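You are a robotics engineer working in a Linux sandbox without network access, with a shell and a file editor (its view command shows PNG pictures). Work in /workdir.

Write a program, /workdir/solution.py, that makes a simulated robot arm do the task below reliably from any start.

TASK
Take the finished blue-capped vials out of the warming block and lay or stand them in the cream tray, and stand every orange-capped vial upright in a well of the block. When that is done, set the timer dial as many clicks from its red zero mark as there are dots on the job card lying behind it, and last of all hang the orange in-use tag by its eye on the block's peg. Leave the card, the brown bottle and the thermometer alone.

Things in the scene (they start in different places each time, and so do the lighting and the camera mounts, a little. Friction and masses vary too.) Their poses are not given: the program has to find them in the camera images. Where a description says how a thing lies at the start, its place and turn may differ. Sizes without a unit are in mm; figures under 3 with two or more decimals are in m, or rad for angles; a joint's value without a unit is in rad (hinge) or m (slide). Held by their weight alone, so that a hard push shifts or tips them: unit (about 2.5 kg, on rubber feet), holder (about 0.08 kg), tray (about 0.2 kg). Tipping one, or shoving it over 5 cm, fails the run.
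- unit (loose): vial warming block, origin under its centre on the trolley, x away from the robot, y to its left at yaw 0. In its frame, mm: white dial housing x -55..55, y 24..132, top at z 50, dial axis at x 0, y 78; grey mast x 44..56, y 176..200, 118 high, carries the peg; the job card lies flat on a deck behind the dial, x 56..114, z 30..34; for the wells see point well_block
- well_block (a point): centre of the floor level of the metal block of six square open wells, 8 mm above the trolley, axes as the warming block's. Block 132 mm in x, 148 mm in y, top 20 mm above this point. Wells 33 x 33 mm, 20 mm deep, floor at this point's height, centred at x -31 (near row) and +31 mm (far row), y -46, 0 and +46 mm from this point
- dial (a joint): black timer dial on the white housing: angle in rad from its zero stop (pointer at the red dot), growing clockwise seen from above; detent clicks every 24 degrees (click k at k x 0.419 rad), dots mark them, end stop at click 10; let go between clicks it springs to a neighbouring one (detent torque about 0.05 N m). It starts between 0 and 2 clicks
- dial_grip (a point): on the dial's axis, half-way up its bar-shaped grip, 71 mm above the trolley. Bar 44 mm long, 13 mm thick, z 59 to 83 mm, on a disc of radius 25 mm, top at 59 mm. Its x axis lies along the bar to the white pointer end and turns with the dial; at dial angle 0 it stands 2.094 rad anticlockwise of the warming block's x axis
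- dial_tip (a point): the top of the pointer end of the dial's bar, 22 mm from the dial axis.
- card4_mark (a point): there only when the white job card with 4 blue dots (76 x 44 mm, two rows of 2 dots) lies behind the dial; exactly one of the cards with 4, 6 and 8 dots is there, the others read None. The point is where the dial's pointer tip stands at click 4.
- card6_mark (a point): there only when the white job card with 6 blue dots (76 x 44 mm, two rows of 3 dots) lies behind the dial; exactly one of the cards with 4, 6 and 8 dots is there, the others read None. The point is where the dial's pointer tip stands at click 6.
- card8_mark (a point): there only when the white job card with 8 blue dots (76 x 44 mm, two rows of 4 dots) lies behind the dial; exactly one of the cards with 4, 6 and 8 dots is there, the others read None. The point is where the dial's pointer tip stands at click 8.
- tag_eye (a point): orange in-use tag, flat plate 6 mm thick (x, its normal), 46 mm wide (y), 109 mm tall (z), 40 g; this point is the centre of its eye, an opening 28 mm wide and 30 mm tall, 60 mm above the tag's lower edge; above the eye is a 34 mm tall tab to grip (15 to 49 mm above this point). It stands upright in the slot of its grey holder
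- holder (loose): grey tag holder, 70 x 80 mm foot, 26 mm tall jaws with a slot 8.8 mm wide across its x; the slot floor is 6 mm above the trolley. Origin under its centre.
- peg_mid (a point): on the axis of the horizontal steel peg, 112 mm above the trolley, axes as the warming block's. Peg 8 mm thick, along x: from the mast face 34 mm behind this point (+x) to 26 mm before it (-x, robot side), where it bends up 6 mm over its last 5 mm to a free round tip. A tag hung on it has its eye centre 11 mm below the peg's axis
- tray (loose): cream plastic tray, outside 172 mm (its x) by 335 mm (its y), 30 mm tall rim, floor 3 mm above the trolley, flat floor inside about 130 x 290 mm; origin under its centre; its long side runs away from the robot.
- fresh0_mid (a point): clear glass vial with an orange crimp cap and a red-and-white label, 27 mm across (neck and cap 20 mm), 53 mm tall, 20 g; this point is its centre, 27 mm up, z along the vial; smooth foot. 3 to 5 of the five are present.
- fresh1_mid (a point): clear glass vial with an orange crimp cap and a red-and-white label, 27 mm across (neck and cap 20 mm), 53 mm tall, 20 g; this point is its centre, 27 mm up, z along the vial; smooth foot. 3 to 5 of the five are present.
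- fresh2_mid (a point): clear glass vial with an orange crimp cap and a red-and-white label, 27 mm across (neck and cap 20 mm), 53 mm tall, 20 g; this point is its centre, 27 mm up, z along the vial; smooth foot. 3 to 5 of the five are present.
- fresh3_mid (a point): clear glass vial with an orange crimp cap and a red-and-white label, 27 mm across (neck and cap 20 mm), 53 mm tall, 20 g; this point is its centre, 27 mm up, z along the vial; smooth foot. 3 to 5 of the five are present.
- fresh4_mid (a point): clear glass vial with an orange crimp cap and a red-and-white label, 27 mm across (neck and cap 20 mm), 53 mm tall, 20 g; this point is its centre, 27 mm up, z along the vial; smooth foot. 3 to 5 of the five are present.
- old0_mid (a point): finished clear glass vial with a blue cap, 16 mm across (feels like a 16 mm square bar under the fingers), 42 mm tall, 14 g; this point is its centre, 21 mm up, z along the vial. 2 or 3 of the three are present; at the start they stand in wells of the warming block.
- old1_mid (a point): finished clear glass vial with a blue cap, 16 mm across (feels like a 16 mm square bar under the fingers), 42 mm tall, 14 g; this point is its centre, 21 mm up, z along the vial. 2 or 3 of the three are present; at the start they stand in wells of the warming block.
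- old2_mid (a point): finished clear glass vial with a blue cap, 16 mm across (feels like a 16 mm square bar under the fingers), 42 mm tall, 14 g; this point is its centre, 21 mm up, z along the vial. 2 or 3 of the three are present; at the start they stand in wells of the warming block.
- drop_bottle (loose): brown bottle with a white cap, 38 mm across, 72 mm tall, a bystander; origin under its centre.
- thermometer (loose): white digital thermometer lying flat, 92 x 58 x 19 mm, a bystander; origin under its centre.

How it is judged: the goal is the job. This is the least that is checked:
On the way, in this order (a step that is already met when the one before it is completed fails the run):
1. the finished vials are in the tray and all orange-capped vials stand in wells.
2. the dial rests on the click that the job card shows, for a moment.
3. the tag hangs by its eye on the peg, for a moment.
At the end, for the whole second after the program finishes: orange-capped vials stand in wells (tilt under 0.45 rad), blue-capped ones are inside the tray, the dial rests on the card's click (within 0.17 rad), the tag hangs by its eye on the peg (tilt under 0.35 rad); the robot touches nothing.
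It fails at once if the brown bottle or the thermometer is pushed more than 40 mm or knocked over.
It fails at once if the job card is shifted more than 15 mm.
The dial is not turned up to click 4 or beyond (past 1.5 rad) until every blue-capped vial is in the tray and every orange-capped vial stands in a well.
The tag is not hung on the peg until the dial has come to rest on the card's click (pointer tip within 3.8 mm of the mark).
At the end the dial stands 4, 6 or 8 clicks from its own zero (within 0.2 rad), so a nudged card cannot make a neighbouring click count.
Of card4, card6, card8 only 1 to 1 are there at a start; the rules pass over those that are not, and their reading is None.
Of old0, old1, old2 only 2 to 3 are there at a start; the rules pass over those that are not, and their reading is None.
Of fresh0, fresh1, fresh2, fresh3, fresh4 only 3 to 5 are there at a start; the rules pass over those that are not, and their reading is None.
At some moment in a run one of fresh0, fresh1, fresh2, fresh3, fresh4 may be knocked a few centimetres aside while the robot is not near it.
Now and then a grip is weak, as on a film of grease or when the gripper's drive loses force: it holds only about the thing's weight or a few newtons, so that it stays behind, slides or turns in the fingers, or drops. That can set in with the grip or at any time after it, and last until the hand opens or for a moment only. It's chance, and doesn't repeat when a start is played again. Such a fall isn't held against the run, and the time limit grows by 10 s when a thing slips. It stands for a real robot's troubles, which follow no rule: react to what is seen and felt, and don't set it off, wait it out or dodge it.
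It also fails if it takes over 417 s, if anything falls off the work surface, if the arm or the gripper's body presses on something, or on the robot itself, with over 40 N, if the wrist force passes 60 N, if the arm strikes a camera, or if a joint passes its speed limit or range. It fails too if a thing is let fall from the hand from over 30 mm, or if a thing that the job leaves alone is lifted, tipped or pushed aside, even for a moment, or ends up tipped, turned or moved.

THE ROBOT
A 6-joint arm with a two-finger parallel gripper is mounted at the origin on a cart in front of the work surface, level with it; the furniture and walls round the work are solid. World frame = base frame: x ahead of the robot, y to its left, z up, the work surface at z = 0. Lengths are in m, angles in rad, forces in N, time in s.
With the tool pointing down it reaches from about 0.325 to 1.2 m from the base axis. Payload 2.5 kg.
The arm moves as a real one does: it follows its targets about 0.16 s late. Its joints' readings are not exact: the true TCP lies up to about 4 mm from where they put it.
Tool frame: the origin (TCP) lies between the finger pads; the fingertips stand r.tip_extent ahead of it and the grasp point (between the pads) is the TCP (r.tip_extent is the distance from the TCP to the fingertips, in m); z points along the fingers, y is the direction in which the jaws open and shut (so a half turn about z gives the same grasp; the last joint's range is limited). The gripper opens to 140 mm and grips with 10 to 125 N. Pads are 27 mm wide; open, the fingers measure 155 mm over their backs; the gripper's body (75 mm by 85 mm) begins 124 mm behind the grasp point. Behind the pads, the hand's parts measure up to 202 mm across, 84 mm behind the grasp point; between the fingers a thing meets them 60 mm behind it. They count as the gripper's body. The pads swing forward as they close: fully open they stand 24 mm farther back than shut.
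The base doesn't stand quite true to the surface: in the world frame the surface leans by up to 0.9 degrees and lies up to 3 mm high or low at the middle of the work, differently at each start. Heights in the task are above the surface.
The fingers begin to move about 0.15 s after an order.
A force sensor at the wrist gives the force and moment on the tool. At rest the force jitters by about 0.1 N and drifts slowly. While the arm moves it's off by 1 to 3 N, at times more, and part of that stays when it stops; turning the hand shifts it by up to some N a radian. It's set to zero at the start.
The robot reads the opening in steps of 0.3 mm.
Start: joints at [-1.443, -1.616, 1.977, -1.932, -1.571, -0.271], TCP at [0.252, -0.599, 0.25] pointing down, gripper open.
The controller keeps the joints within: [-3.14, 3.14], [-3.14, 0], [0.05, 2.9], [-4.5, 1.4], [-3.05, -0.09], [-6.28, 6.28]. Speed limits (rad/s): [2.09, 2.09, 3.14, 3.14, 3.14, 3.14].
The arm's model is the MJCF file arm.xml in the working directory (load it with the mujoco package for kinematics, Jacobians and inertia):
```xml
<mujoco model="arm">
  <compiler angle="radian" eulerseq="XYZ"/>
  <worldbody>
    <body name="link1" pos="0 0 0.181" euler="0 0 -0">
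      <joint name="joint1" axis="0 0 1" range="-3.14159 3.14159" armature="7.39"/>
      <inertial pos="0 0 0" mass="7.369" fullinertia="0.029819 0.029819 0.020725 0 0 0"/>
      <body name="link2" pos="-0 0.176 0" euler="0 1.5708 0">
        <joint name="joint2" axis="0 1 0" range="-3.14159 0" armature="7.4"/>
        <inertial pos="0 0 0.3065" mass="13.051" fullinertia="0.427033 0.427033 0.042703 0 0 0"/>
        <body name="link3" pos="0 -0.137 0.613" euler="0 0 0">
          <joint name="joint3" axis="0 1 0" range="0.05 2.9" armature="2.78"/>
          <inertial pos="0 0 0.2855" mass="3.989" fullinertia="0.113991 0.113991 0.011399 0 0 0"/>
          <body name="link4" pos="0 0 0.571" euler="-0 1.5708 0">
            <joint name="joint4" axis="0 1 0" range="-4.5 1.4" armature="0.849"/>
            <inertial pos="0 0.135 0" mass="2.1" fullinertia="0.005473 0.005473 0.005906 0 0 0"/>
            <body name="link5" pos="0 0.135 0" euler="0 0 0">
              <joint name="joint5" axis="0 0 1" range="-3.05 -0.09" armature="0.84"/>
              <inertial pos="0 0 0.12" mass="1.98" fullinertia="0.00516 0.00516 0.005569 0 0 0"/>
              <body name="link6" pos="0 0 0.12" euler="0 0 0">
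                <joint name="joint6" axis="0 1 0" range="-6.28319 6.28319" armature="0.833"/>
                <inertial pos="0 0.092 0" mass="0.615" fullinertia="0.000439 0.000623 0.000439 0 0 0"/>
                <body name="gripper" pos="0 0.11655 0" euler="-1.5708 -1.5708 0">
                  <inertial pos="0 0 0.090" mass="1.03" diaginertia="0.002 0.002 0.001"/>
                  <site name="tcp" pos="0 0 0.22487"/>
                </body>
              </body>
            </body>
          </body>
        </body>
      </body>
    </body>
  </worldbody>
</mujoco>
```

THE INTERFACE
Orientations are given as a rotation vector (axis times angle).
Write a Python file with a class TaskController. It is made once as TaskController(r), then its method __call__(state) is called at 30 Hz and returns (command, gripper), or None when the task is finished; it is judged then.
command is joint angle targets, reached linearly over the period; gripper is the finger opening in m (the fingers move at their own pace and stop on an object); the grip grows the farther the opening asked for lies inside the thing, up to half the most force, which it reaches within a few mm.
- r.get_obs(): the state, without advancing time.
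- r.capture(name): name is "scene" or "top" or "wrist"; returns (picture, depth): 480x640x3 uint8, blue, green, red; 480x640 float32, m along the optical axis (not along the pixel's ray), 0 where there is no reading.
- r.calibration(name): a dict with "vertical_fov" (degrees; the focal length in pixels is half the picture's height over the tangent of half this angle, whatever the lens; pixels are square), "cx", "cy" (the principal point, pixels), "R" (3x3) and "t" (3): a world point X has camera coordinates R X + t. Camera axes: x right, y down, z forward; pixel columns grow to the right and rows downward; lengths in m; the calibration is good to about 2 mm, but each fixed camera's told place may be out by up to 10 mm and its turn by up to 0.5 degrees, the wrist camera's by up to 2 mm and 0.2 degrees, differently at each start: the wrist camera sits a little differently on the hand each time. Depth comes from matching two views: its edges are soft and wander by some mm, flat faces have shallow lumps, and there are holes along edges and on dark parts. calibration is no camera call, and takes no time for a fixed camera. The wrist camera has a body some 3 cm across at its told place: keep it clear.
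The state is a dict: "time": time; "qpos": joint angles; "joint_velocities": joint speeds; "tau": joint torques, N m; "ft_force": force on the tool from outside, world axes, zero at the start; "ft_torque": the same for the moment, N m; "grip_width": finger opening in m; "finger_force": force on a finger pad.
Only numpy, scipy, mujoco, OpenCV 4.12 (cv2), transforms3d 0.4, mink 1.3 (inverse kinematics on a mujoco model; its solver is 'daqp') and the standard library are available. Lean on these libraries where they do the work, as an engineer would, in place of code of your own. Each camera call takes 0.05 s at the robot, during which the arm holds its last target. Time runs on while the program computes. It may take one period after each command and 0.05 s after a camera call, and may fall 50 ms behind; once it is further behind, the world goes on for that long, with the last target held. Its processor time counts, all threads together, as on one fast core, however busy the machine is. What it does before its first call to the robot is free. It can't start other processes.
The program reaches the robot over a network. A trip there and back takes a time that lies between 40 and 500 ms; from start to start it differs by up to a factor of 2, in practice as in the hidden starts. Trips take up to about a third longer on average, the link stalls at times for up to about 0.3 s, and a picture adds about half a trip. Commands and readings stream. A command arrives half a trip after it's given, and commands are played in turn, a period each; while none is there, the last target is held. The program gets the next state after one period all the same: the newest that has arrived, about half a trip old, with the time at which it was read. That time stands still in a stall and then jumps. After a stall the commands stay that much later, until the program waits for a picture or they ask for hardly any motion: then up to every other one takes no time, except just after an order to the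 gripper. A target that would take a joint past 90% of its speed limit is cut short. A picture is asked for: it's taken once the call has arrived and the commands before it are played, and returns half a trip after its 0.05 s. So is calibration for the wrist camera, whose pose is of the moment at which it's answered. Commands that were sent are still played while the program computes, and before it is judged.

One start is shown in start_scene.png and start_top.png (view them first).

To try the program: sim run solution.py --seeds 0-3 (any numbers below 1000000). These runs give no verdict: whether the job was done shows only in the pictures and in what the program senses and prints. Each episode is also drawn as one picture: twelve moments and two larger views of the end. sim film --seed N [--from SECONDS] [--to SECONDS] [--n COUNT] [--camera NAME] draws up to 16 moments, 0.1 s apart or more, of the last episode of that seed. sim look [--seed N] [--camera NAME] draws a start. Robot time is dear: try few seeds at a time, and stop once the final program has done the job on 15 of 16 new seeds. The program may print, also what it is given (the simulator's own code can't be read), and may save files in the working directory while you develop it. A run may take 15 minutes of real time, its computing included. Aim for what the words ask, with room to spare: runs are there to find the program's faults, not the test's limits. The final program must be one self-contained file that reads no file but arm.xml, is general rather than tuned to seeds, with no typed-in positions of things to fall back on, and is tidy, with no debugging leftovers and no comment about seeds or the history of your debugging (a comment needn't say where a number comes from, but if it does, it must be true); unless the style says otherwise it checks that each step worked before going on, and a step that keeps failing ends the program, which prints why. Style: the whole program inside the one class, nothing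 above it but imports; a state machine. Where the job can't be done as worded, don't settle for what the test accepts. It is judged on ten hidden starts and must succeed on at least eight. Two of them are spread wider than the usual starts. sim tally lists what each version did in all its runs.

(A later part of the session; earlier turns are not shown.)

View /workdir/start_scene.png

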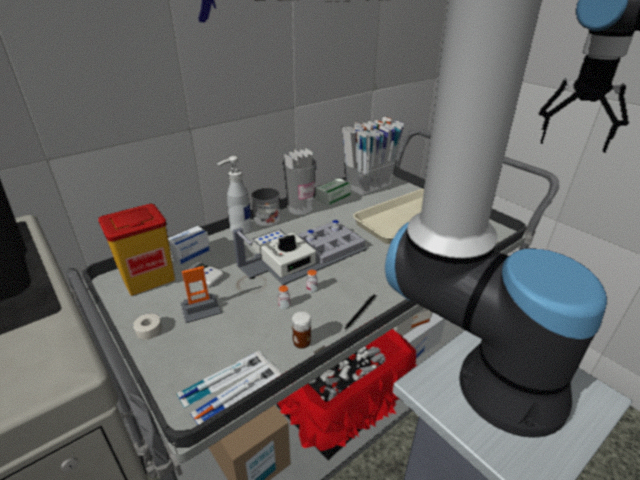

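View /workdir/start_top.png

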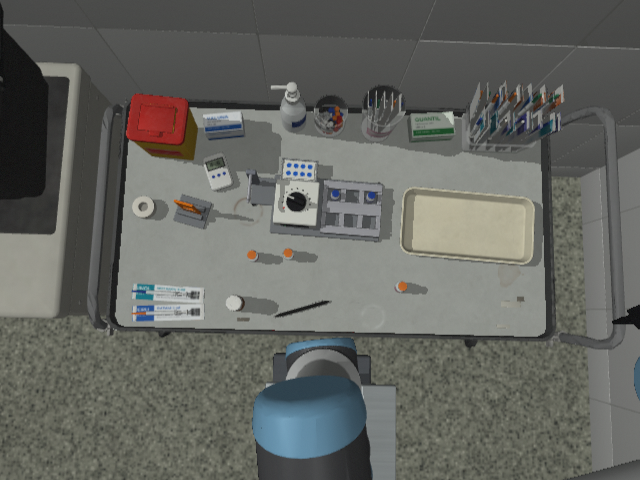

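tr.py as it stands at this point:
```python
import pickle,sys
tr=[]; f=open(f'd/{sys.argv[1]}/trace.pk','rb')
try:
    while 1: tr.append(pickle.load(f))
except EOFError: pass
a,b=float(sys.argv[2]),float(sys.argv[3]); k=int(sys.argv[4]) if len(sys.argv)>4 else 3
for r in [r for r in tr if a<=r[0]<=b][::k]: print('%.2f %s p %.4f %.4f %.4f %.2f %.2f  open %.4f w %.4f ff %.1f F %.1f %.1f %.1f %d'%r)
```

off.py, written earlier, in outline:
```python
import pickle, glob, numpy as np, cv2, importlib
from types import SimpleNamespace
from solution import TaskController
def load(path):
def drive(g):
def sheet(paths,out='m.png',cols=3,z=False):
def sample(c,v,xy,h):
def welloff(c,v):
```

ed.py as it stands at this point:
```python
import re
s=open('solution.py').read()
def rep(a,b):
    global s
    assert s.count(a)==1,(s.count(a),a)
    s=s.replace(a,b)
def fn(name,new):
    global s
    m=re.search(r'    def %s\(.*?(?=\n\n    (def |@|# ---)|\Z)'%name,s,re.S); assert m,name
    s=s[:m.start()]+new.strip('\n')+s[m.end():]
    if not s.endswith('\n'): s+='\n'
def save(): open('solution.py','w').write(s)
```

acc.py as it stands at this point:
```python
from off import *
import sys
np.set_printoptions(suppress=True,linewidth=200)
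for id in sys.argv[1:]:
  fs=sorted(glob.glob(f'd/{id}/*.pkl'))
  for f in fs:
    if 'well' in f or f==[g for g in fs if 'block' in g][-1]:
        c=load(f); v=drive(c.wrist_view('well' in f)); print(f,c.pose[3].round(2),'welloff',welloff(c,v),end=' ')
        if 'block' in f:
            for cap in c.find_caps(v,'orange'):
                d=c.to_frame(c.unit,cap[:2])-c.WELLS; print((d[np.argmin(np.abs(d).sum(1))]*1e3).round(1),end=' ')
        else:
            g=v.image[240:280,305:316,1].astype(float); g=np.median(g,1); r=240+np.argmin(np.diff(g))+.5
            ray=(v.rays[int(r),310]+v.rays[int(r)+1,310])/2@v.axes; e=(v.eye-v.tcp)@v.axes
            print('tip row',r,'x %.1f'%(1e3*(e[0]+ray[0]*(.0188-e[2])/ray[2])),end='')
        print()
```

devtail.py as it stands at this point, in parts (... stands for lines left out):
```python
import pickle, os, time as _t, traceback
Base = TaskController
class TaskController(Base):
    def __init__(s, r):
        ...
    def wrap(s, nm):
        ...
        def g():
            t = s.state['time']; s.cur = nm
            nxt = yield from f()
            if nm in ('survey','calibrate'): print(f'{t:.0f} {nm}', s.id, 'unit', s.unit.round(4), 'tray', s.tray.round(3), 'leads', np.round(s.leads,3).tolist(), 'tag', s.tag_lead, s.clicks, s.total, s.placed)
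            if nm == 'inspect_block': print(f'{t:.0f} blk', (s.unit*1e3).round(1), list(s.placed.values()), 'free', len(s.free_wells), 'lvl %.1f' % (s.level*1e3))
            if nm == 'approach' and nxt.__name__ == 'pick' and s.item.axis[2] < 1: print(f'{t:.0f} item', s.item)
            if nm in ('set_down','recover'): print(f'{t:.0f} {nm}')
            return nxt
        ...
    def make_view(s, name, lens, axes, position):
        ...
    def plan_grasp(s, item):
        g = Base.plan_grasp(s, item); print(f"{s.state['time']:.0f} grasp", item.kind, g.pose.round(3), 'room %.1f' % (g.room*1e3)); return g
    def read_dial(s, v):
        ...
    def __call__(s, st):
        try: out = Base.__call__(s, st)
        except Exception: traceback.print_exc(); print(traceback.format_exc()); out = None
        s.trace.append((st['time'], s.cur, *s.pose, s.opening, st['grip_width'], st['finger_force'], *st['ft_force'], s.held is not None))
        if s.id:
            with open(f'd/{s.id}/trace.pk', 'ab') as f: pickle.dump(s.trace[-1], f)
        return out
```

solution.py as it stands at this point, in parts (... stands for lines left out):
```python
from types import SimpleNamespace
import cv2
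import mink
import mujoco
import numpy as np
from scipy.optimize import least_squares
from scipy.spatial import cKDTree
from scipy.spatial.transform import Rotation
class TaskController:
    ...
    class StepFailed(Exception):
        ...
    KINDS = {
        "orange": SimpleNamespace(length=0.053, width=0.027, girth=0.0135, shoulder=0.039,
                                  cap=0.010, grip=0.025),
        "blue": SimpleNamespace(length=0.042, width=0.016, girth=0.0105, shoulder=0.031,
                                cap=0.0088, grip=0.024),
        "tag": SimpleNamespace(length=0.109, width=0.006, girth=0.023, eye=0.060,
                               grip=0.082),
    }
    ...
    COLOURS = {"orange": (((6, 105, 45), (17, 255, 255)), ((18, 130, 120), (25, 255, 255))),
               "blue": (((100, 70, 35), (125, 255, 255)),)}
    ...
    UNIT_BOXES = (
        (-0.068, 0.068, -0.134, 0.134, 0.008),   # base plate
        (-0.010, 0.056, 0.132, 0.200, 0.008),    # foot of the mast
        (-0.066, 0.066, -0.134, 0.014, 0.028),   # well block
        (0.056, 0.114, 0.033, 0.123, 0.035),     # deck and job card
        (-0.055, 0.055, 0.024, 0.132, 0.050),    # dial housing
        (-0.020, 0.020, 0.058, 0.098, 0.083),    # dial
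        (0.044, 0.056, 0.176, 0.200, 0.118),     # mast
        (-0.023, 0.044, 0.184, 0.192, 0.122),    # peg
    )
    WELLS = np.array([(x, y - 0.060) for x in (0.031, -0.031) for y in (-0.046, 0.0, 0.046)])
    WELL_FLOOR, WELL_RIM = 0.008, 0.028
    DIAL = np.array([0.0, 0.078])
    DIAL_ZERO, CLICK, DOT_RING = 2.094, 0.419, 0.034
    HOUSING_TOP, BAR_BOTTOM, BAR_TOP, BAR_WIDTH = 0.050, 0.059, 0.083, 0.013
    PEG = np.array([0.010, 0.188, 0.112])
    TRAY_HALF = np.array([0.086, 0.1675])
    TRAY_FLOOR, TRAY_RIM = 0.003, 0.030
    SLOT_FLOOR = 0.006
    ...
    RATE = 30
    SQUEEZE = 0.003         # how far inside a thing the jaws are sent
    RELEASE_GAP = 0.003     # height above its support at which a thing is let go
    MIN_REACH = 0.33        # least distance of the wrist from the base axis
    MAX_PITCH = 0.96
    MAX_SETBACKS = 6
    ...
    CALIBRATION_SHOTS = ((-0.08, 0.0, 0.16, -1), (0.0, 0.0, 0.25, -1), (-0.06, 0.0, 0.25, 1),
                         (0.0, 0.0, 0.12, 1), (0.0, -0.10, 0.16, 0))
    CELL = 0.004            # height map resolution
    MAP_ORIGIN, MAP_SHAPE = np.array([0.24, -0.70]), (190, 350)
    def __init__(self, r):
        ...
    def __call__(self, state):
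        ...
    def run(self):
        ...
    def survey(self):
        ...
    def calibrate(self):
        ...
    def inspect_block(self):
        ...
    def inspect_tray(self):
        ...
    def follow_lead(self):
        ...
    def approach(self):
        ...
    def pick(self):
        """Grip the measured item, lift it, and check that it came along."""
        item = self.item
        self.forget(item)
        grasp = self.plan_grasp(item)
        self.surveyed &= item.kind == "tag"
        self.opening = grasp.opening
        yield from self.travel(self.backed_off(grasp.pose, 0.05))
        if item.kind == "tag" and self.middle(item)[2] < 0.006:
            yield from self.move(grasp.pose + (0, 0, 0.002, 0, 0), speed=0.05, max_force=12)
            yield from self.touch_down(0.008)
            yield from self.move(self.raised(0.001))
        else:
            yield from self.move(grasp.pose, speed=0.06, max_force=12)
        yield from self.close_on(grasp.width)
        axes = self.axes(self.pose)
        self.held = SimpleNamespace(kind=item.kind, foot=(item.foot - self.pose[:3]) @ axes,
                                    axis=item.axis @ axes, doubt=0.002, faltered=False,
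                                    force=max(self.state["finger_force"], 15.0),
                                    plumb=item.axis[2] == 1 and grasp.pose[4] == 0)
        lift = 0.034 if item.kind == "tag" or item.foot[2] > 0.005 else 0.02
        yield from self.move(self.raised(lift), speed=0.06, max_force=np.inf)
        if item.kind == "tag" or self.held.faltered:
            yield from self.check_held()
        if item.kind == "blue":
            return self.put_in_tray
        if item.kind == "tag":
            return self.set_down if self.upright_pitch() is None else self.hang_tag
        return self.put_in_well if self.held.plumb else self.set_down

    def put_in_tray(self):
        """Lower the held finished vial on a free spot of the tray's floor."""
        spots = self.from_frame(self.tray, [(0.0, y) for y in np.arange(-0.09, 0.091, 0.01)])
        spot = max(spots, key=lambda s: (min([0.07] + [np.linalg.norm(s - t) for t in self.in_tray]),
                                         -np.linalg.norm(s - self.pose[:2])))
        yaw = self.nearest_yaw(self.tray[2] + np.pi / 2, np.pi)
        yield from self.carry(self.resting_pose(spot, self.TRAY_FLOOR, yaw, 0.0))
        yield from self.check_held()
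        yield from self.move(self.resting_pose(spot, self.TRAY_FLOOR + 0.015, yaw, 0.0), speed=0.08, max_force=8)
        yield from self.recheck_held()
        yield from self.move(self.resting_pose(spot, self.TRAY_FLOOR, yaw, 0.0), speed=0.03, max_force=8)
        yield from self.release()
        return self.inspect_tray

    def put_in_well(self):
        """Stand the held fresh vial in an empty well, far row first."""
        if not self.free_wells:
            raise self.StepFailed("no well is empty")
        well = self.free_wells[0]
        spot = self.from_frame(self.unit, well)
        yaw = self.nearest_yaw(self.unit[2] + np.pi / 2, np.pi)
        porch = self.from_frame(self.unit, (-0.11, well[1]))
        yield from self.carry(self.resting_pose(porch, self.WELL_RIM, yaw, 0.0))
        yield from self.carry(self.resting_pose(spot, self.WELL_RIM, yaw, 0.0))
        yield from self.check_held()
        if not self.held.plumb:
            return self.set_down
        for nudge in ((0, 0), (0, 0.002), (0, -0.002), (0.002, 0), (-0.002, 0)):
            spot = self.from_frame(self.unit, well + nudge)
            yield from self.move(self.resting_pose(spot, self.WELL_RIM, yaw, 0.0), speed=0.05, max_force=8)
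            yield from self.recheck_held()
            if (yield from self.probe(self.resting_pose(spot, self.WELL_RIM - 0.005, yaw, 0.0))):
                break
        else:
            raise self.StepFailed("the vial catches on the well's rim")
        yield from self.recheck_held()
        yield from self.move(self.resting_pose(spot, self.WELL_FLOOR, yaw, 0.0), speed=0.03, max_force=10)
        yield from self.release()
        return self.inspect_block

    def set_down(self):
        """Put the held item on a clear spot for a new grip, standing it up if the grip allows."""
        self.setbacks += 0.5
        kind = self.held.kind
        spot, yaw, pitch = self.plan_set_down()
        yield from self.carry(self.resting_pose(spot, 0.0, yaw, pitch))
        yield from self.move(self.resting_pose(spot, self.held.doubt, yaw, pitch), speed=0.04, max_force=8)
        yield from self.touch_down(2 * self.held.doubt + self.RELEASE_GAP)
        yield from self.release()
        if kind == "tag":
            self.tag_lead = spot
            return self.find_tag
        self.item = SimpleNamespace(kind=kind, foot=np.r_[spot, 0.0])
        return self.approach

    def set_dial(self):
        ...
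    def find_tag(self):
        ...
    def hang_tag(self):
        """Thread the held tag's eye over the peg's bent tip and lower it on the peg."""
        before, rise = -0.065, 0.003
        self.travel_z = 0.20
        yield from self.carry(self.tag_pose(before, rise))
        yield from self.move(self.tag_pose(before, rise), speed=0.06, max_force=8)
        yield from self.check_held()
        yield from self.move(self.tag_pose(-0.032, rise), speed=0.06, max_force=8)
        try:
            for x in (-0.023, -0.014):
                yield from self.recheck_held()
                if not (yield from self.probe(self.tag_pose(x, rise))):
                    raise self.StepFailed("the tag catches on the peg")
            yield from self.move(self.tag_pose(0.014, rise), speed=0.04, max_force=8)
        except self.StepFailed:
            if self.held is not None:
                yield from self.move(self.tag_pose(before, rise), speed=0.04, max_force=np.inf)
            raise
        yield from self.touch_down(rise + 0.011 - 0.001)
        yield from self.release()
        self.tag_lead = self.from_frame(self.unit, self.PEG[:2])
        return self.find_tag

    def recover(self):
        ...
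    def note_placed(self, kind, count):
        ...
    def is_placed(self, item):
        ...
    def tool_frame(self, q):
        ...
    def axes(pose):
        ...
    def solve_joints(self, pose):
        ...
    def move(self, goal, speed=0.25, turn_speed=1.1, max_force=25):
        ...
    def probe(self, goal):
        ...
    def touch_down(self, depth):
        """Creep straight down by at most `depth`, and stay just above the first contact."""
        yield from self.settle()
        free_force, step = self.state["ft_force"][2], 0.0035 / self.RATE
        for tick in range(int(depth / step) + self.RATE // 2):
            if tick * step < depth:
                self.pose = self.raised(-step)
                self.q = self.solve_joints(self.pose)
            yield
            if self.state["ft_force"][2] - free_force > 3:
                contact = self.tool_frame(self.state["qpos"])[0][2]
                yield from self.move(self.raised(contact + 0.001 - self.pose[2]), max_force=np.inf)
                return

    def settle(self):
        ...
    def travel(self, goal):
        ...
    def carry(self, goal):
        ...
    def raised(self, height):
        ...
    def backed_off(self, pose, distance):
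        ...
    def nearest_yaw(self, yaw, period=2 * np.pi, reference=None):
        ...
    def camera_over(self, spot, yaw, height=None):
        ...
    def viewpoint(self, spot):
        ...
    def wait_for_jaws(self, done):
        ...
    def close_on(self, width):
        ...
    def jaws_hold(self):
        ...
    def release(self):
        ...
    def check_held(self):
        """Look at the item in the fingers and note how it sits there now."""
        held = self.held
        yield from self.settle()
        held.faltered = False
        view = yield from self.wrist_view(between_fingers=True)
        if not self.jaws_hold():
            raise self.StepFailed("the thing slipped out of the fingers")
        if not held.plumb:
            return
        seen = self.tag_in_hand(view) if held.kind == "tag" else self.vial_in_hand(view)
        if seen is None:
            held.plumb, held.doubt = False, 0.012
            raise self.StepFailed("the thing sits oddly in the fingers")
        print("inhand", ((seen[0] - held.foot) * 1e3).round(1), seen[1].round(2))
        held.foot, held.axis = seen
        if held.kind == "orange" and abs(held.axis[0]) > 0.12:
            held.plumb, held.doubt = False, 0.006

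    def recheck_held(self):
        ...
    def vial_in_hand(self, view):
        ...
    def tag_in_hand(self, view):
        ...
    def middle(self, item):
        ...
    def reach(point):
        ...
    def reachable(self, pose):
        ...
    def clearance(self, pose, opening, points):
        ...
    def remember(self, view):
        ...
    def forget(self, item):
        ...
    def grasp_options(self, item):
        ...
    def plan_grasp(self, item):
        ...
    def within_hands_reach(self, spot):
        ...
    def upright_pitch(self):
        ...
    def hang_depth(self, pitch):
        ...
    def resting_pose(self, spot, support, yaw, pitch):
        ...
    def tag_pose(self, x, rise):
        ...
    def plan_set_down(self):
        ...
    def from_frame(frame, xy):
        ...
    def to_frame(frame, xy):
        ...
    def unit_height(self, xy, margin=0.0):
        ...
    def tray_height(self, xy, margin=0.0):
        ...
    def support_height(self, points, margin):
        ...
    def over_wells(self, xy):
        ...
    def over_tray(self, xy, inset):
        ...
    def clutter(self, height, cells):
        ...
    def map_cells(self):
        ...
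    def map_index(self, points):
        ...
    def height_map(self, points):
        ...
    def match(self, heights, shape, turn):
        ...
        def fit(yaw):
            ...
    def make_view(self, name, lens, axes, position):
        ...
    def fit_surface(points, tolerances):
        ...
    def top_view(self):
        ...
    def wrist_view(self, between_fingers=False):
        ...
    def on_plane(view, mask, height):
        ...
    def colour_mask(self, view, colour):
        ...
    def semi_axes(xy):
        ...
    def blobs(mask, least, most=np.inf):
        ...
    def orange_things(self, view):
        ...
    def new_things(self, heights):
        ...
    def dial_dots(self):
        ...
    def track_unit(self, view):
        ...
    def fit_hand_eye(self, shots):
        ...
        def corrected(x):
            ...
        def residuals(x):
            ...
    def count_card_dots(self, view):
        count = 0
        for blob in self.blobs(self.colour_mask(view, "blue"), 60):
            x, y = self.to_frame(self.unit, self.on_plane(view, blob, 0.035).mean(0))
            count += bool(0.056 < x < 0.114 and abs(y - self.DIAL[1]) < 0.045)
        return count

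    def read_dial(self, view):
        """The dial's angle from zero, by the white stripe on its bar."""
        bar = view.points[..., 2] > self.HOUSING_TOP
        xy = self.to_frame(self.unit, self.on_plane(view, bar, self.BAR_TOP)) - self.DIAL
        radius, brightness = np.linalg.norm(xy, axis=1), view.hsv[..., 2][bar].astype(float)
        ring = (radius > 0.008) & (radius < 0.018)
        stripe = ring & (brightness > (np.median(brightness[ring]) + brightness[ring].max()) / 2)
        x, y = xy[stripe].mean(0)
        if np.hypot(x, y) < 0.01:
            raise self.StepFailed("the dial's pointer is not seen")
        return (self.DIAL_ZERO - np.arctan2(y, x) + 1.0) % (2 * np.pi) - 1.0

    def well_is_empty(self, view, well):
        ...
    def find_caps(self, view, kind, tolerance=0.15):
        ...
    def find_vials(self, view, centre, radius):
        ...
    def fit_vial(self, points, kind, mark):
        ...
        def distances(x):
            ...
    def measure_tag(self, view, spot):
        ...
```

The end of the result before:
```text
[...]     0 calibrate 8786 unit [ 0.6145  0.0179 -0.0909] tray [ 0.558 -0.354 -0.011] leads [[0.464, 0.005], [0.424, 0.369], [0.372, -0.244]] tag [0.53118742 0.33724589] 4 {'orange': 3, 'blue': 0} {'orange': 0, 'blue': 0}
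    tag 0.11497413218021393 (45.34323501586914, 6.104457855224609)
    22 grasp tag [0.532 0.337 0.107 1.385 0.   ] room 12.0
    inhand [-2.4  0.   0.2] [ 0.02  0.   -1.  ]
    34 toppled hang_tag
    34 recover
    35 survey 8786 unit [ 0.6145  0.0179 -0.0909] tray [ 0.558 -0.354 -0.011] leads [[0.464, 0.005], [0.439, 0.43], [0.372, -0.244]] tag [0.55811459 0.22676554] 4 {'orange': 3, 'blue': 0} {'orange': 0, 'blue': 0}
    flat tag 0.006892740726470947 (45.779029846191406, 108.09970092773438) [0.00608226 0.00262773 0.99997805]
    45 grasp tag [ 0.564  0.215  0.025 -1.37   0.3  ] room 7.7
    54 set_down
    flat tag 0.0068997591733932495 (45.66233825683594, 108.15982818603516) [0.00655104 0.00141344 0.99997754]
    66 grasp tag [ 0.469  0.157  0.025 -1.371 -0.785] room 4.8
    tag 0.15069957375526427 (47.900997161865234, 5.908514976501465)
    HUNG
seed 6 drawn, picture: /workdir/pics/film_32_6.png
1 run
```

```bash
cd /workdir; python tr.py 8786 48 100 1 | awk '{f=sqrt($(NF-3)^2+$(NF-2)^2+$(NF-1)^2); if (f>7.5 && NR%2==0 || NR%45==0) print}'; python -c "
from off import *
fs=sorted(glob.glob('d/8786/*.pkl')); sheet(fs[-6:])"
```

View /workdir/m.png

```text
49.66 pick p 0.5636 0.2151 0.0215 -1.37 0.30  open 0.0680 w 0.0681 ff 0.0 F 0.3 -0.5 -0.4 0
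51.13 pick p 0.5636 0.2151 0.0196 -1.37 0.30  open 0.0680 w 0.0681 ff 0.0 F 0.5 -0.3 -0.4 0
52.60 pick p 0.5636 0.2151 0.0422 -1.37 0.30  open 0.0430 w 0.0441 ff 27.3 F -0.2 0.2 5.0 1
54.59 set_down p 0.5636 0.2151 0.1529 -1.37 0.30  open 0.0430 w 0.0438 ff 26.4 F 0.5 -0.4 -3.2 1
56.05 set_down p 0.4665 0.1866 0.1597 -1.37 0.00  open 0.0430 w 0.0438 ff 26.3 F 1.2 1.5 0.6 1
57.62 set_down p 0.4629 0.1856 0.1496 -1.37 0.30  open 0.0430 w 0.0438 ff 26.4 F 0.5 -0.7 -0.7 1
59.12 set_down p 0.4629 0.1856 0.0530 -1.37 0.30  open 0.0430 w 0.0438 ff 26.4 F 0.5 0.1 -0.6 1
60.61 set_down p 0.4629 0.1856 0.0270 -1.37 0.30  open 0.0430 w 0.0438 ff 26.4 F 0.5 -0.3 -0.7 1
62.11 set_down p 0.4629 0.1856 0.0218 -1.37 0.30  open 0.0430 w 0.0438 ff 26.4 F 0.4 -0.4 -0.8 1
63.58 set_down p 0.4629 0.1856 0.0201 -1.37 0.30  open 0.0578 w 0.0519 ff 0.0 F 0.5 -0.2 -0.1 0
65.12 find_tag p 0.4577 0.2331 0.1583 -1.50 0.00  open 0.0578 w 0.0580 ff 0.0 F 0.8 -3.9 1.8 0
67.07 pick p 0.4691 0.1698 0.1601 -1.46 0.00  open 0.0680 w 0.0600 ff 0.0 F 0.9 0.5 0.2 0
68.51 pick p 0.4757 0.1228 0.0644 -1.37 -0.75  open 0.0680 w 0.0681 ff 0.0 F 0.9 1.7 0.1 0
70.06 pick p 0.4687 0.1575 0.0266 -1.37 -0.79  open 0.0680 w 0.0681 ff 0.0 F 1.2 1.3 1.8 0
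71.55 pick p 0.4687 0.1575 0.0229 -1.37 -0.79  open 0.0680 w 0.0681 ff 0.0 F 0.3 0.3 1.4 0
72.45 pick p 0.4687 0.1575 0.0212 -1.37 -0.79  open 0.0680 w 0.0681 ff 4.3 F -1.2 -1.1 9.9 0
72.54 pick p 0.4687 0.1575 0.0223 -1.37 -0.79  open 0.0680 w 0.0681 ff 7.9 F -2.9 -2.3 17.1 0
72.61 pick p 0.4687 0.1575 0.0228 -1.37 -0.79  open 0.0680 w 0.0681 ff 10.7 F -4.6 -3.2 22.9 0
72.62 pick p 0.4687 0.1575 0.0229 -1.37 -0.79  open 0.0680 w 0.0681 ff 11.4 F -5.0 -3.5 24.3 0
72.69 pick p 0.4687 0.1575 0.0231 -1.37 -0.79  open 0.0680 w 0.0681 ff 14.7 F -6.8 -4.6 30.8 0
72.77 pick p 0.4687 0.1575 0.0235 -1.37 -0.79  open 0.0680 w 0.0681 ff 17.7 F -8.7 -5.9 36.6 0
72.88 pick p 0.4687 0.1575 0.0238 -1.37 -0.79  open 0.0680 w 0.0681 ff 10.1 F -5.4 -2.6 21.5 0
72.92 pick p 0.4687 0.1575 0.0239 -1.37 -0.79  open 0.0680 w 0.0681 ff 4.0 F -2.6 -0.4 9.1 0
73.05 pick p 0.4687 0.1575 0.0239 -1.37 -0.79  open 0.0680 w 0.0681 ff 0.0 F 0.4 0.3 1.1 0
74.05 pick p 0.4687 0.1575 0.0239 -1.37 -0.79  open 0.0430 w 0.0438 ff 23.6 F -1.6 -1.0 8.4 0
74.12 pick p 0.4687 0.1575 0.0239 -1.37 -0.79  open 0.0430 w 0.0438 ff 23.8 F -1.3 -0.9 7.8 0
74.21 pick p 0.4687 0.1575 0.0239 -1.37 -0.79  open 0.0430 w 0.0438 ff 23.8 F -1.4 -0.8 7.8 1
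74.28 pick p 0.4687 0.1575 0.0253 -1.37 -0.79  open 0.0430 w 0.0438 ff 23.8 F -1.5 -0.8 7.8 1
74.34 pick p 0.4687 0.1575 0.0292 -1.37 -0.79  open 0.0430 w 0.0438 ff 23.8 F -1.4 -0.8 7.8 1
74.39 pick p 0.4687 0.1575 0.0354 -1.37 -0.79  open 0.0430 w 0.0438 ff 23.8 F -1.4 -0.8 7.8 1
74.47 pick p 0.4687 0.1575 0.0427 -1.37 -0.79  open 0.0430 w 0.0438 ff 23.8 F -1.5 -0.8 7.8 1
74.51 pick p 0.4687 0.1575 0.0497 -1.37 -0.79  open 0.0430 w 0.0438 ff 23.8 F -1.4 -0.8 7.8 1
74.53 pick p 0.4687 0.1575 0.0526 -1.37 -0.79  open 0.0430 w 0.0438 ff 23.8 F -1.3 -0.8 7.6 1
76.54 hang_tag p 0.4687 0.1575 0.1351 -1.37 -0.79  open 0.0430 w 0.0438 ff 23.3 F 0.2 0.3 0.0 1
78.05 hang_tag p 0.4687 0.1575 0.2384 -1.37 -0.48  open 0.0430 w 0.0438 ff 23.3 F -0.3 -0.4 0.1 1
79.54 hang_tag p 0.4856 0.1697 0.2384 -1.09 0.00  open 0.0430 w 0.0438 ff 23.3 F -0.0 -0.1 -0.6 1
80.99 hang_tag p 0.5457 0.2129 0.2384 -0.09 0.10  open 0.0430 w 0.0438 ff 23.3 F -2.1 0.2 -0.5 1
82.53 hang_tag p 0.5457 0.2129 0.2354 -0.09 0.79  open 0.0430 w 0.0438 ff 23.3 F -1.1 -0.1 -1.7 1
84.05 hang_tag p 0.5457 0.2129 0.1529 -0.09 0.79  open 0.0430 w 0.0438 ff 23.3 F -1.3 -0.6 -1.3 1
86.04 hang_tag p 0.5788 0.2099 0.1529 -0.09 0.79  open 0.0430 w 0.0438 ff 23.3 F -1.3 -0.1 -1.1 1
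87.55 hang_tag p 0.5911 0.2088 0.1529 -0.09 0.79  open 0.0430 w 0.0438 ff 23.3 F -1.2 -0.1 -1.0 1
89.04 hang_tag p 0.6236 0.2058 0.1529 -0.09 0.79  open 0.0430 w 0.0438 ff 23.3 F -1.5 -0.6 -0.9 1
90.53 hang_tag p 0.6244 0.2057 0.1499 -0.09 0.79  open 0.0430 w 0.0438 ff 23.3 F -1.5 -0.2 -1.1 1
92.05 hang_tag p 0.6244 0.2057 0.1446 -0.09 0.79  open 0.0430 w 0.0438 ff 23.3 F -1.2 -0.1 -1.1 1
93.55 hang_tag p 0.6244 0.2057 0.1399 -0.09 0.79  open 0.0430 w 0.0438 ff 23.3 F -1.3 -0.2 -1.3 1
95.04 hang_tag p 0.6244 0.2057 0.1399 -0.09 0.79  open 0.0578 w 0.0438 ff 23.6 F -2.4 -0.6 4.3 0
96.55 find_tag p 0.5962 0.2083 0.1888 -0.09 0.22  open 0.0578 w 0.0580 ff 0.0 F -1.0 -1.1 -0.4 0
98.05 find_tag p 0.5636 0.1982 0.2000 -0.09 0.00  open 0.0578 w 0.0580 ff 0.0 F -2.1 -0.0 0.3 0
```

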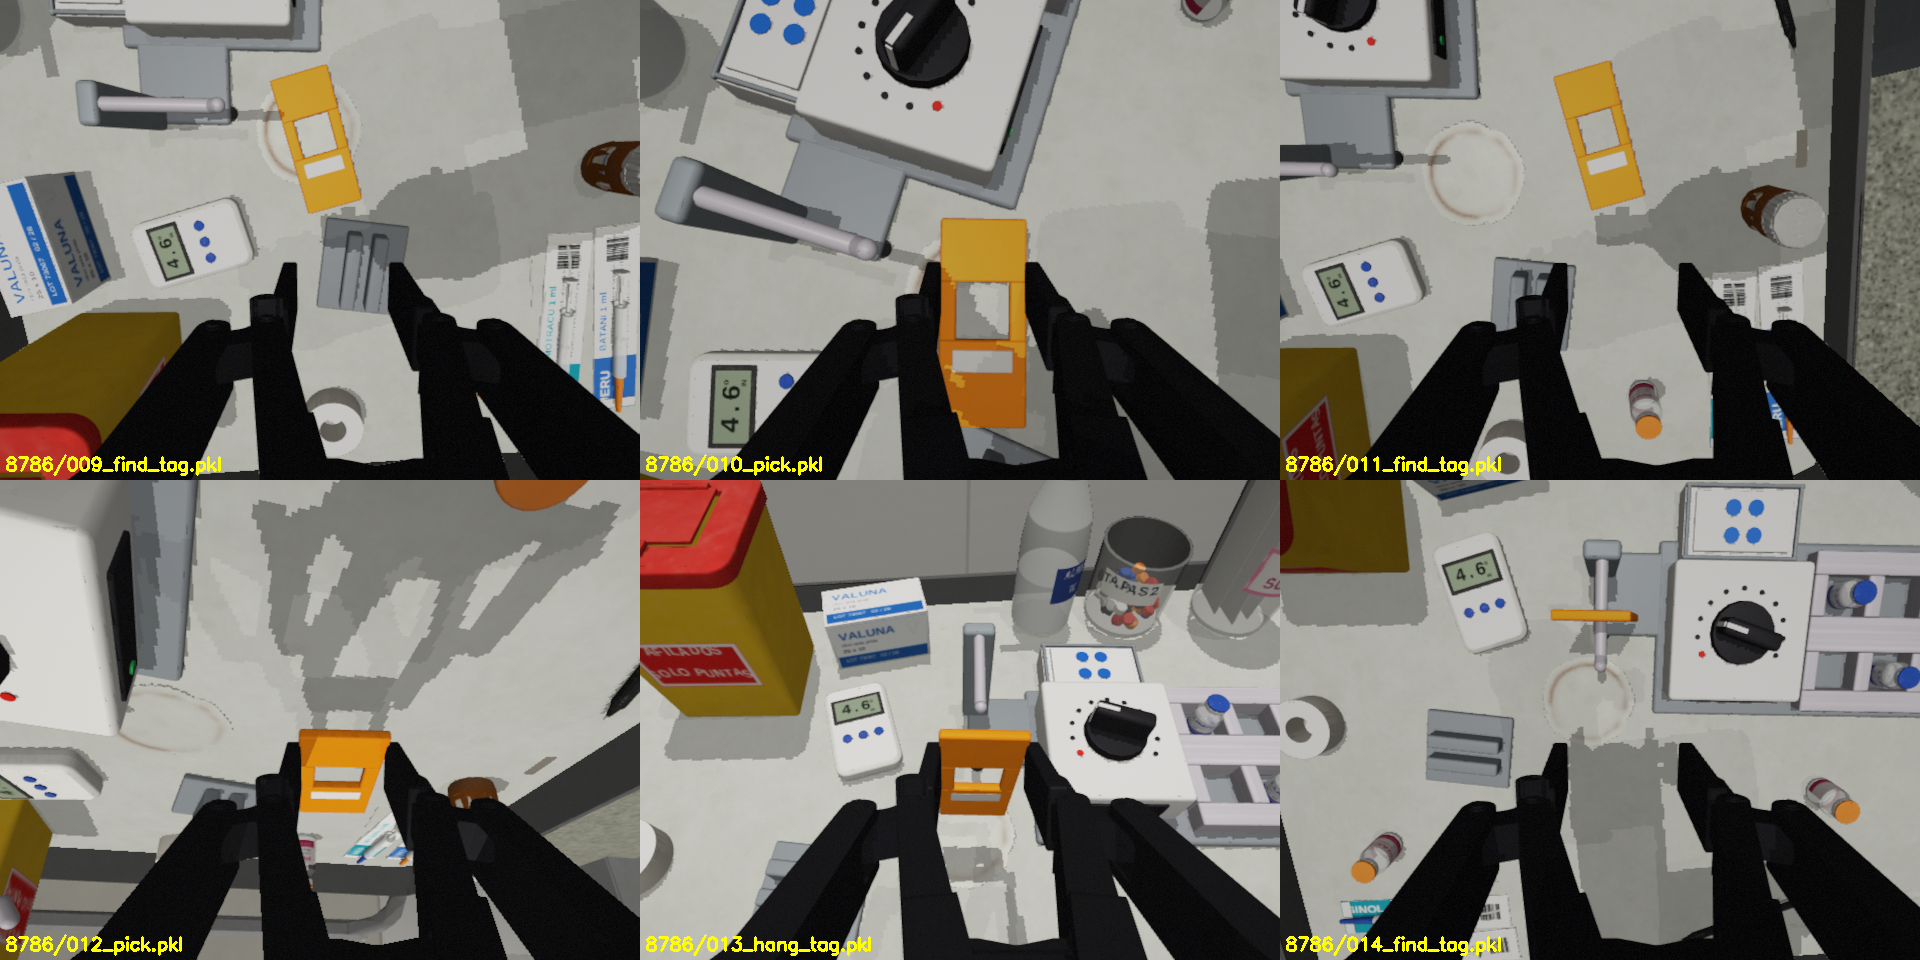

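```bash
cd /workdir; python - <<'E'
import ed,re
from ed import rep,fn,save
rep("0.0035 / self.RATE","0.0022 / self.RATE")
rep('''        yield from self.touch_down(rise + 0.011 - 0.001)
''','''        yield from self.recheck_held()
        yield from self.move(self.tag_pose(0.014, -0.006), speed=0.02, max_force=8)
        yield from self.touch_down(0.004)
''')
rep('''            yield from self.move(self.tag_pose(0.014, rise), speed=0.04, max_force=8)
        except''','''            yield from self.move(self.tag_pose(0.014, rise), speed=0.04, max_force=8)
            yield from self.recheck_held()
            yield from self.move(self.tag_pose(0.014, -0.006), speed=0.02, max_force=8)
        except''')
rep('''        yield from self.recheck_held()
        yield from self.move(self.tag_pose(0.014, -0.006), speed=0.02, max_force=8)
        yield from self.touch''','''        yield from self.touch''')
rep('''        yield from self.touch_down(2 * self.held.doubt + self.RELEASE_GAP)
''','''        yield from self.touch_down(self.held.doubt + self.RELEASE_GAP)
''')
rep('''        print("inhand", ((seen[0] - held.foot) * 1e3).round(1), seen[1].round(2))
''','''        if np.abs(seen[0] - held.foot)[2] > .0015 or abs(seen[1][0]) > .04: print("inhand", ((seen[0] - held.foot) * 1e3).round(1), seen[1].round(2))
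''')
save()
s=open('devtail.py').read()
s=s.replace("""            if nm in ('survey','calibrate'): print(f'{t:.0f} {nm}', s.id, 'unit', s.unit.round(4), 'tray', s.tray.round(3), 'leads', np.round(s.leads,3).tolist(), 'tag', s.tag_lead, s.clicks, s.total, s.placed)
""","""            if nm == 'survey': print(f'{t:.0f} {nm}', s.id, 'leads', np.round(s.leads,3).tolist(), s.clicks, list(s.total.values()))
""").replace("""print(f'{t:.0f} blk', (s.unit*1e3).round(1), list(s.placed.values()), 'free', len(s.free_wells), 'lvl %.1f' % (s.level*1e3))""","""print(f'{t:.0f} blk', list(s.placed.values()), end=' ')""")
s=s.replace("""g = Base.plan_grasp(s, item); print(""","""g = Base.plan_grasp(s, item); (g.room < .0119 or g.pose[4] != 0) and print(""")
s=s.replace("    def read_dial","""    def probe(s, goal):
        ok = yield from Base.probe(s, goal)
        if not ok: print(f"{s.state['time']:.0f} PROBE HIT")
        return ok
    def read_dial""")
s=s.replace("        try: out =","""        if s.held is not None and s.held.faltered and not getattr(s.held, 'told', 0): s.held.told = 1; print(f"{st['time']:.1f} FALTER", s.held.kind, s.cur)
        try: out =""")
open('devtail.py','w').write(s)
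E
cat solution.py devtail.py > dev.py; time sim run dev.py --seeds 100-103
```

```text
seed 100: ran (205.56 s, 1.27 s of it while the program computed)
  peaks (forces smoothed over 0.04 s; joint_speed as a share of its limit): {'wrist_N': 5.63, 'joint_speed': 0.69}
  printed:
    0 survey 4632 leads [[0.472, -0.078], [0.451, 0.135], [0.398, 0.24]] None [3, 0]
    cal [  0.7  -0.7 -21.2   3.7   0.9  -3.5   1.6   6.    5.9  12. ] 0.3
    16 blk [0, 0] 18 grasp orange [ 0.509 -0.048  0.044  0.104  0.   ] room 11.5
    30 blk [1, 0] 33 grasp blue [ 0.577 -0.061  0.056  1.412  0.   ] room 11.8
    47 blk [1, 1] 54.3 FALTER blue pick
    56 s, pick: the thing slipped out of the fingers
    56 recover
    57 survey 4632 leads [[0.452, 0.151], [0.399, 0.255], [0.476, -0.049]] 6 [3, 3]
    63 blk [1, 1] 80 blk [1, 2] 98 blk [1, 3] 119 blk [2, 3] 138 blk [3, 3] 141 survey 4632 leads [] 6 [3, 3]
    144 blk [3, 3] 151 dial 2.04
    163 dial 5.99
    tag 0.11516173183917999 (45.29966354370117, 6.280538082122803)
    169.0 FALTER tag pick
    170 s, pick: the thing slipped out of the fingers
    170 recover
    172 survey 4632 leads [] 6 [3, 3]
    tag 0.11521350592374802 (45.54451370239258, 6.223231315612793)
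    tag 0.15052105188369752 (44.754764556884766, 6.138401985168457)
    Done: vials changed, timer set, tag hung.
    200 blk [3, 3] 
seed 101: ran (189.53 s, 1.59 s of it while the program computed)
  peaks (forces smoothed over 0.04 s; joint_speed as a share of its limit): {'wrist_N': 6.14, 'joint_speed': 0.69}
  printed:
    0 survey 5817 leads [[0.472, 0.233], [0.473, -0.016], [0.446, -0.147], [0.416, -0.083]] None [4, 0]
    cal [  0.3   0.6 -19.    3.9   1.   -3.    0.6   7.6   0.8 -10.4] 0.3
    19 blk [0, 0] 35 blk [0, 1] 52 blk [0, 2] 61.7 FALTER orange pick
    72 blk [1, 2] 90 blk [2, 2] 107 blk [3, 2] 127 blk [4, 2] 130 survey 5817 leads [[0.361, -0.529], [0.544, -0.546]] 8 [4, 2]
    134 blk [4, 2] 143 blk [4, 2] 150 dial 2.04
    163 dial 8.0
    tag 0.11497028172016144 (6.157318115234375, 45.26212692260742)
    tag 0.15041835010051727 (6.266654014587402, 45.06033706665039)
    Done: vials changed, timer set, tag hung.
    184 blk [4, 2] 
seed 102: ran (199.47 s, 1.26 s of it while the program computed)
  peaks (forces smoothed over 0.04 s; joint_speed as a share of its limit): {'wrist_N': 12.64, 'joint_speed': 0.69}
  printed:
    0 survey 7439 leads [[0.496, 0.276], [0.449, 0.235], [0.431, -0.125]] None [3, 0]
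    cal [  1.6  -1.5 -18.3   1.4   1.1  -7.3   1.4   4.6  15.3   3.8] 0.34
    19 blk [0, 0] 34 blk [0, 1] 42.7 FALTER blue put_in_tray
    inhand [0.5 0.  6.2] [ 0.  0. -1.]
    51 blk [0, 2] 63.7 FALTER blue put_in_tray
    68 blk [0, 3] 85 blk [1, 3] inhand [-4.4  0.  -1.1] [ 0.14  0.   -0.99]
    99 set_down
    114 grasp orange [ 0.705 -0.102  0.044 -0.59   0.   ] room 3.3
    128 blk [2, 3] 149 blk [3, 3] 151 survey 7439 leads [] 6 [3, 3]
    155 blk [3, 3] 162 dial 2.01
    172 dial 5.97
    tag 0.11548217833042144 (45.15667724609375, 6.293776988983154)
    177.6 FALTER tag pick
    tag 0.15110960006713867 (45.137454986572266, 6.175596714019775)
    Done: vials changed, timer set, tag hung.
    194 blk [3, 3] 
seed 103: ran (159.5 s, 0.89 s of it while the program computed)
  peaks (forces smoothed over 0.04 s; joint_speed as a share of its limit): {'wrist_N': 4.99, 'joint_speed': 0.7}
  printed:
    0 survey 2345 leads [[0.46, 0.262], [0.454, 0.078], [0.421, -0.016], [0.401, 0.295]] None [4, 0]
    cal [  0.7   0.9 -20.4   3.3   0.5  -2.   -0.2   6.3   7.9  -2.7] 0.34
    17 blk [0, 0] 31 blk [0, 1] 47 blk [0, 2] 63 blk [1, 2] 79 blk [2, 2] 96 blk [3, 2] 114 blk [4, 2] 116 survey 2345 leads [] 4 [4, 2]
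    120 blk [4, 2] 126 dial 1.02
    137 dial 3.96
    tag 0.11485429108142853 (45.19965362548828, 6.010776519775391)
    tag 0.1501091569662094 (5.72132682800293, 44.840145111083984)
    Done: vials changed, timer set, tag hung.
    155 blk [4, 2] 
seed 100 drawn, picture: /workdir/pics/film_36_100.png
seed 101 drawn, picture: /workdir/pics/film_36_101.png
seed 102 drawn, picture: /workdir/pics/film_36_102.png
seed 103 drawn, picture: /workdir/pics/film_36_103.png
4 run

real	4m13.619s
user	0m0.019s
sys	0m0.015s
```

View /workdir/pics/film_36_102.png

```bash
cd /workdir; python acc.py 4632 5817 7439 2345; python - <<'E'
from off import *
np.set_printoptions(suppress=True)
o=[]
for id in '4632 5817 7439 2345'.split():
  for f in sorted(glob.glob(f'd/{id}/*put_in*.pkl')):
    c=load(f); v=drive(c.wrist_view(True)); r=c.vial_in_hand(v); print(f,c.held.kind,c.pose[3].round(1),(r[0]*1e3).round(1),r[1].round(2))
    if id=='7439': o.append(cv2.resize(v.image[230:340,300:390],None,fx=3,fy=3))
cv2.imwrite('m.png',np.hstack(o))
E
```

View /workdir/m.png

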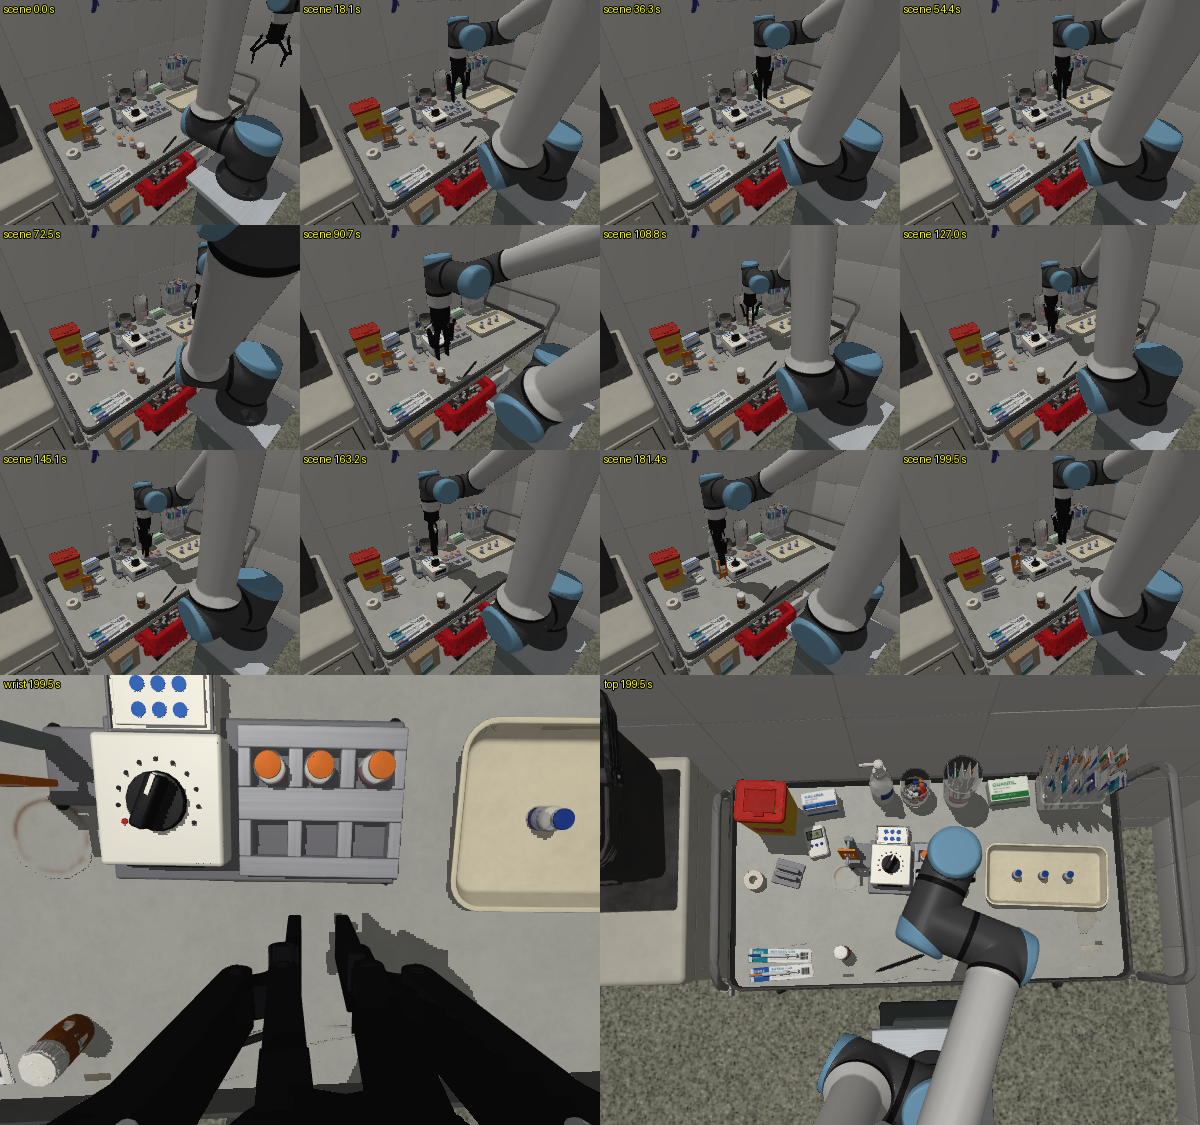

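```text
d/4632/007_put_in_well.pkl 1.41 welloff [0.4 0. ] tip row 253.5 x 18.8
d/4632/024_put_in_well.pkl 1.41 welloff [-0.1 -0.3] tip row 262.5 x 13.9
d/4632/027_put_in_well.pkl 1.41 welloff [ 0.6 -0.3] tip row 262.5 x 13.9
d/4632/040_inspect_block.pkl -0.16 welloff [-1.   1.8] [-1.8  0.9] [-1.   1.4] [-1.1  1.6] 
d/5817/015_put_in_well.pkl 1.61 welloff [-0.3 -0.3] tip row 262.5 x 13.8
d/5817/016_put_in_well.pkl 1.61 welloff [-0.4 -0.2] tip row 262.5 x 13.8
d/5817/017_put_in_well.pkl 1.61 welloff [-0.4 -0.2] tip row 262.5 x 13.8
d/5817/020_put_in_well.pkl 1.61 welloff [-0.1 -0.2] tip row 262.5 x 13.8
d/5817/023_put_in_well.pkl 1.61 welloff [ 0.3 -0.3] tip row 262.5 x 13.8
d/5817/027_put_in_well.pkl 1.61 welloff [-0.6  0.5] tip row 262.5 x 13.8
d/5817/040_inspect_block.pkl 0.04 welloff [-1.   1.6] [-0.5  1.1] [-0.1  1.2] [-0.2  1.5] [-0.   0.5] 
d/7439/017_put_in_well.pkl 1.5 welloff [ 0.  -0.2] tip row 257.5 x 14.8
d/7439/020_put_in_well.pkl -1.64 welloff [ 0.1 -1.6] tip row 257.5 x 14.8
d/7439/022_put_in_well.pkl -1.64 welloff [-0.2 -0.6] tip row 257.5 x 14.8
d/7439/026_put_in_well.pkl 1.5 welloff [0.8 0.1] tip row 257.5 x 14.8
d/7439/039_inspect_block.pkl -0.07 welloff [-0.7  1.7] [-1.3  0.1] [-0.6  4. ] [-0.2  1.3] 
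d/2345/015_put_in_well.pkl 1.71 welloff [-0.6 -0.3] tip row 255.5 x 17.3
d/2345/018_put_in_well.pkl 1.71 welloff [-0.1 -0.2] tip row 261.5 x 14.0
d/2345/021_put_in_well.pkl 1.71 welloff [0. 0.] tip row 253.5 x 18.4
d/2345/024_put_in_well.pkl 1.71 welloff [-0.6  0.5] tip row 255.5 x 17.3
d/2345/034_inspect_block.pkl 0.14 welloff [-0.7  1.1] [-0.6 -0.4] [0.5 0.1] [0.4 1.2] [ 0.1 -0.3] 
d/4632/007_put_in_well.pkl orange 1.4 [ 1.2  0.  44. ] [-0.  0. -1.]
d/4632/009_put_in_tray.pkl blue 1.6 [ 0.7  0.  46.9] [ 0.  0. -1.]
d/4632/016_put_in_tray.pkl blue -1.6 [ 3.2  0.  46.1] [-0.  0. -1.]
d/4632/019_put_in_tray.pkl blue 1.6 [-0.2  0.  46.8] [-0.  0. -1.]
d/4632/024_put_in_well.pkl orange 1.4 [ 0.5  0.  43.6] [ 0.  0. -1.]
d/4632/027_put_in_well.pkl orange 1.4 [ 0.7  0.  43.5] [ 0.  0. -1.]
d/5817/007_put_in_tray.pkl blue 1.6 [ 1.1  0.  46.9] [ 0.  0. -1.]
d/5817/010_put_in_tray.pkl blue 1.6 [-0.   0.  46.3] [ 0.  0. -1.]
d/5817/015_put_in_well.pkl orange 1.6 [ 0.6  0.  43.8] [ 0.  0. -1.]
d/5817/016_put_in_well.pkl orange 1.6 [ 0.6  0.  43.8] [ 0.  0. -1.]
d/5817/017_put_in_well.pkl orange 1.6 [ 0.6  0.  43.8] [ 0.  0. -1.]
d/5817/020_put_in_well.pkl orange 1.6 [ 0.6  0.  44.3] [ 0.  0. -1.]
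d/5817/023_put_in_well.pkl orange 1.6 [ 0.8  0.  44.2] [ 0.  0. -1.]
d/5817/027_put_in_well.pkl orange 1.6 [ 1.1  0.  43.7] [ 0.  0. -1.]
d/7439/007_put_in_tray.pkl blue -1.6 [ 2.4  0.  46.7] [ 0.  0. -1.]
d/7439/010_put_in_tray.pkl blue 1.5 [ 0.5  0.  53.2] [ 0.  0. -1.]
d/7439/013_put_in_tray.pkl blue -1.6 [ 3.5  0.  45.6] [ 0.  0. -1.]
d/7439/017_put_in_well.pkl orange 1.5 [ 0.8  0.  44.1] [ 0.  0. -1.]
d/7439/020_put_in_well.pkl orange -1.6 [-4.4  0.  42.9] [ 0.14  0.   -0.99]
d/7439/022_put_in_well.pkl orange -1.6 [ 2.5  0.  43.6] [ 0.  0. -1.]
d/7439/026_put_in_well.pkl orange 1.5 [ 0.8  0.  43.1] [ 0.  0. -1.]
d/2345/007_put_in_tray.pkl blue -1.6 [ 2.5  0.  47.1] [-0.  0. -1.]
d/2345/010_put_in_tray.pkl blue -1.6 [ 3.   0.  47.7] [-0.  0. -1.]
d/2345/015_put_in_well.pkl orange 1.7 [ 1.2  0.  44.3] [-0.  0. -1.]
d/2345/018_put_in_well.pkl orange 1.7 [ 0.4  0.  44.2] [ 0.  0. -1.]
d/2345/021_put_in_well.pkl orange 1.7 [ 0.7  0.  43.9] [ 0.  0. -1.]
d/2345/024_put_in_well.pkl orange 1.7 [ 1.   0.  43.8] [ 0.  0. -1.]
```

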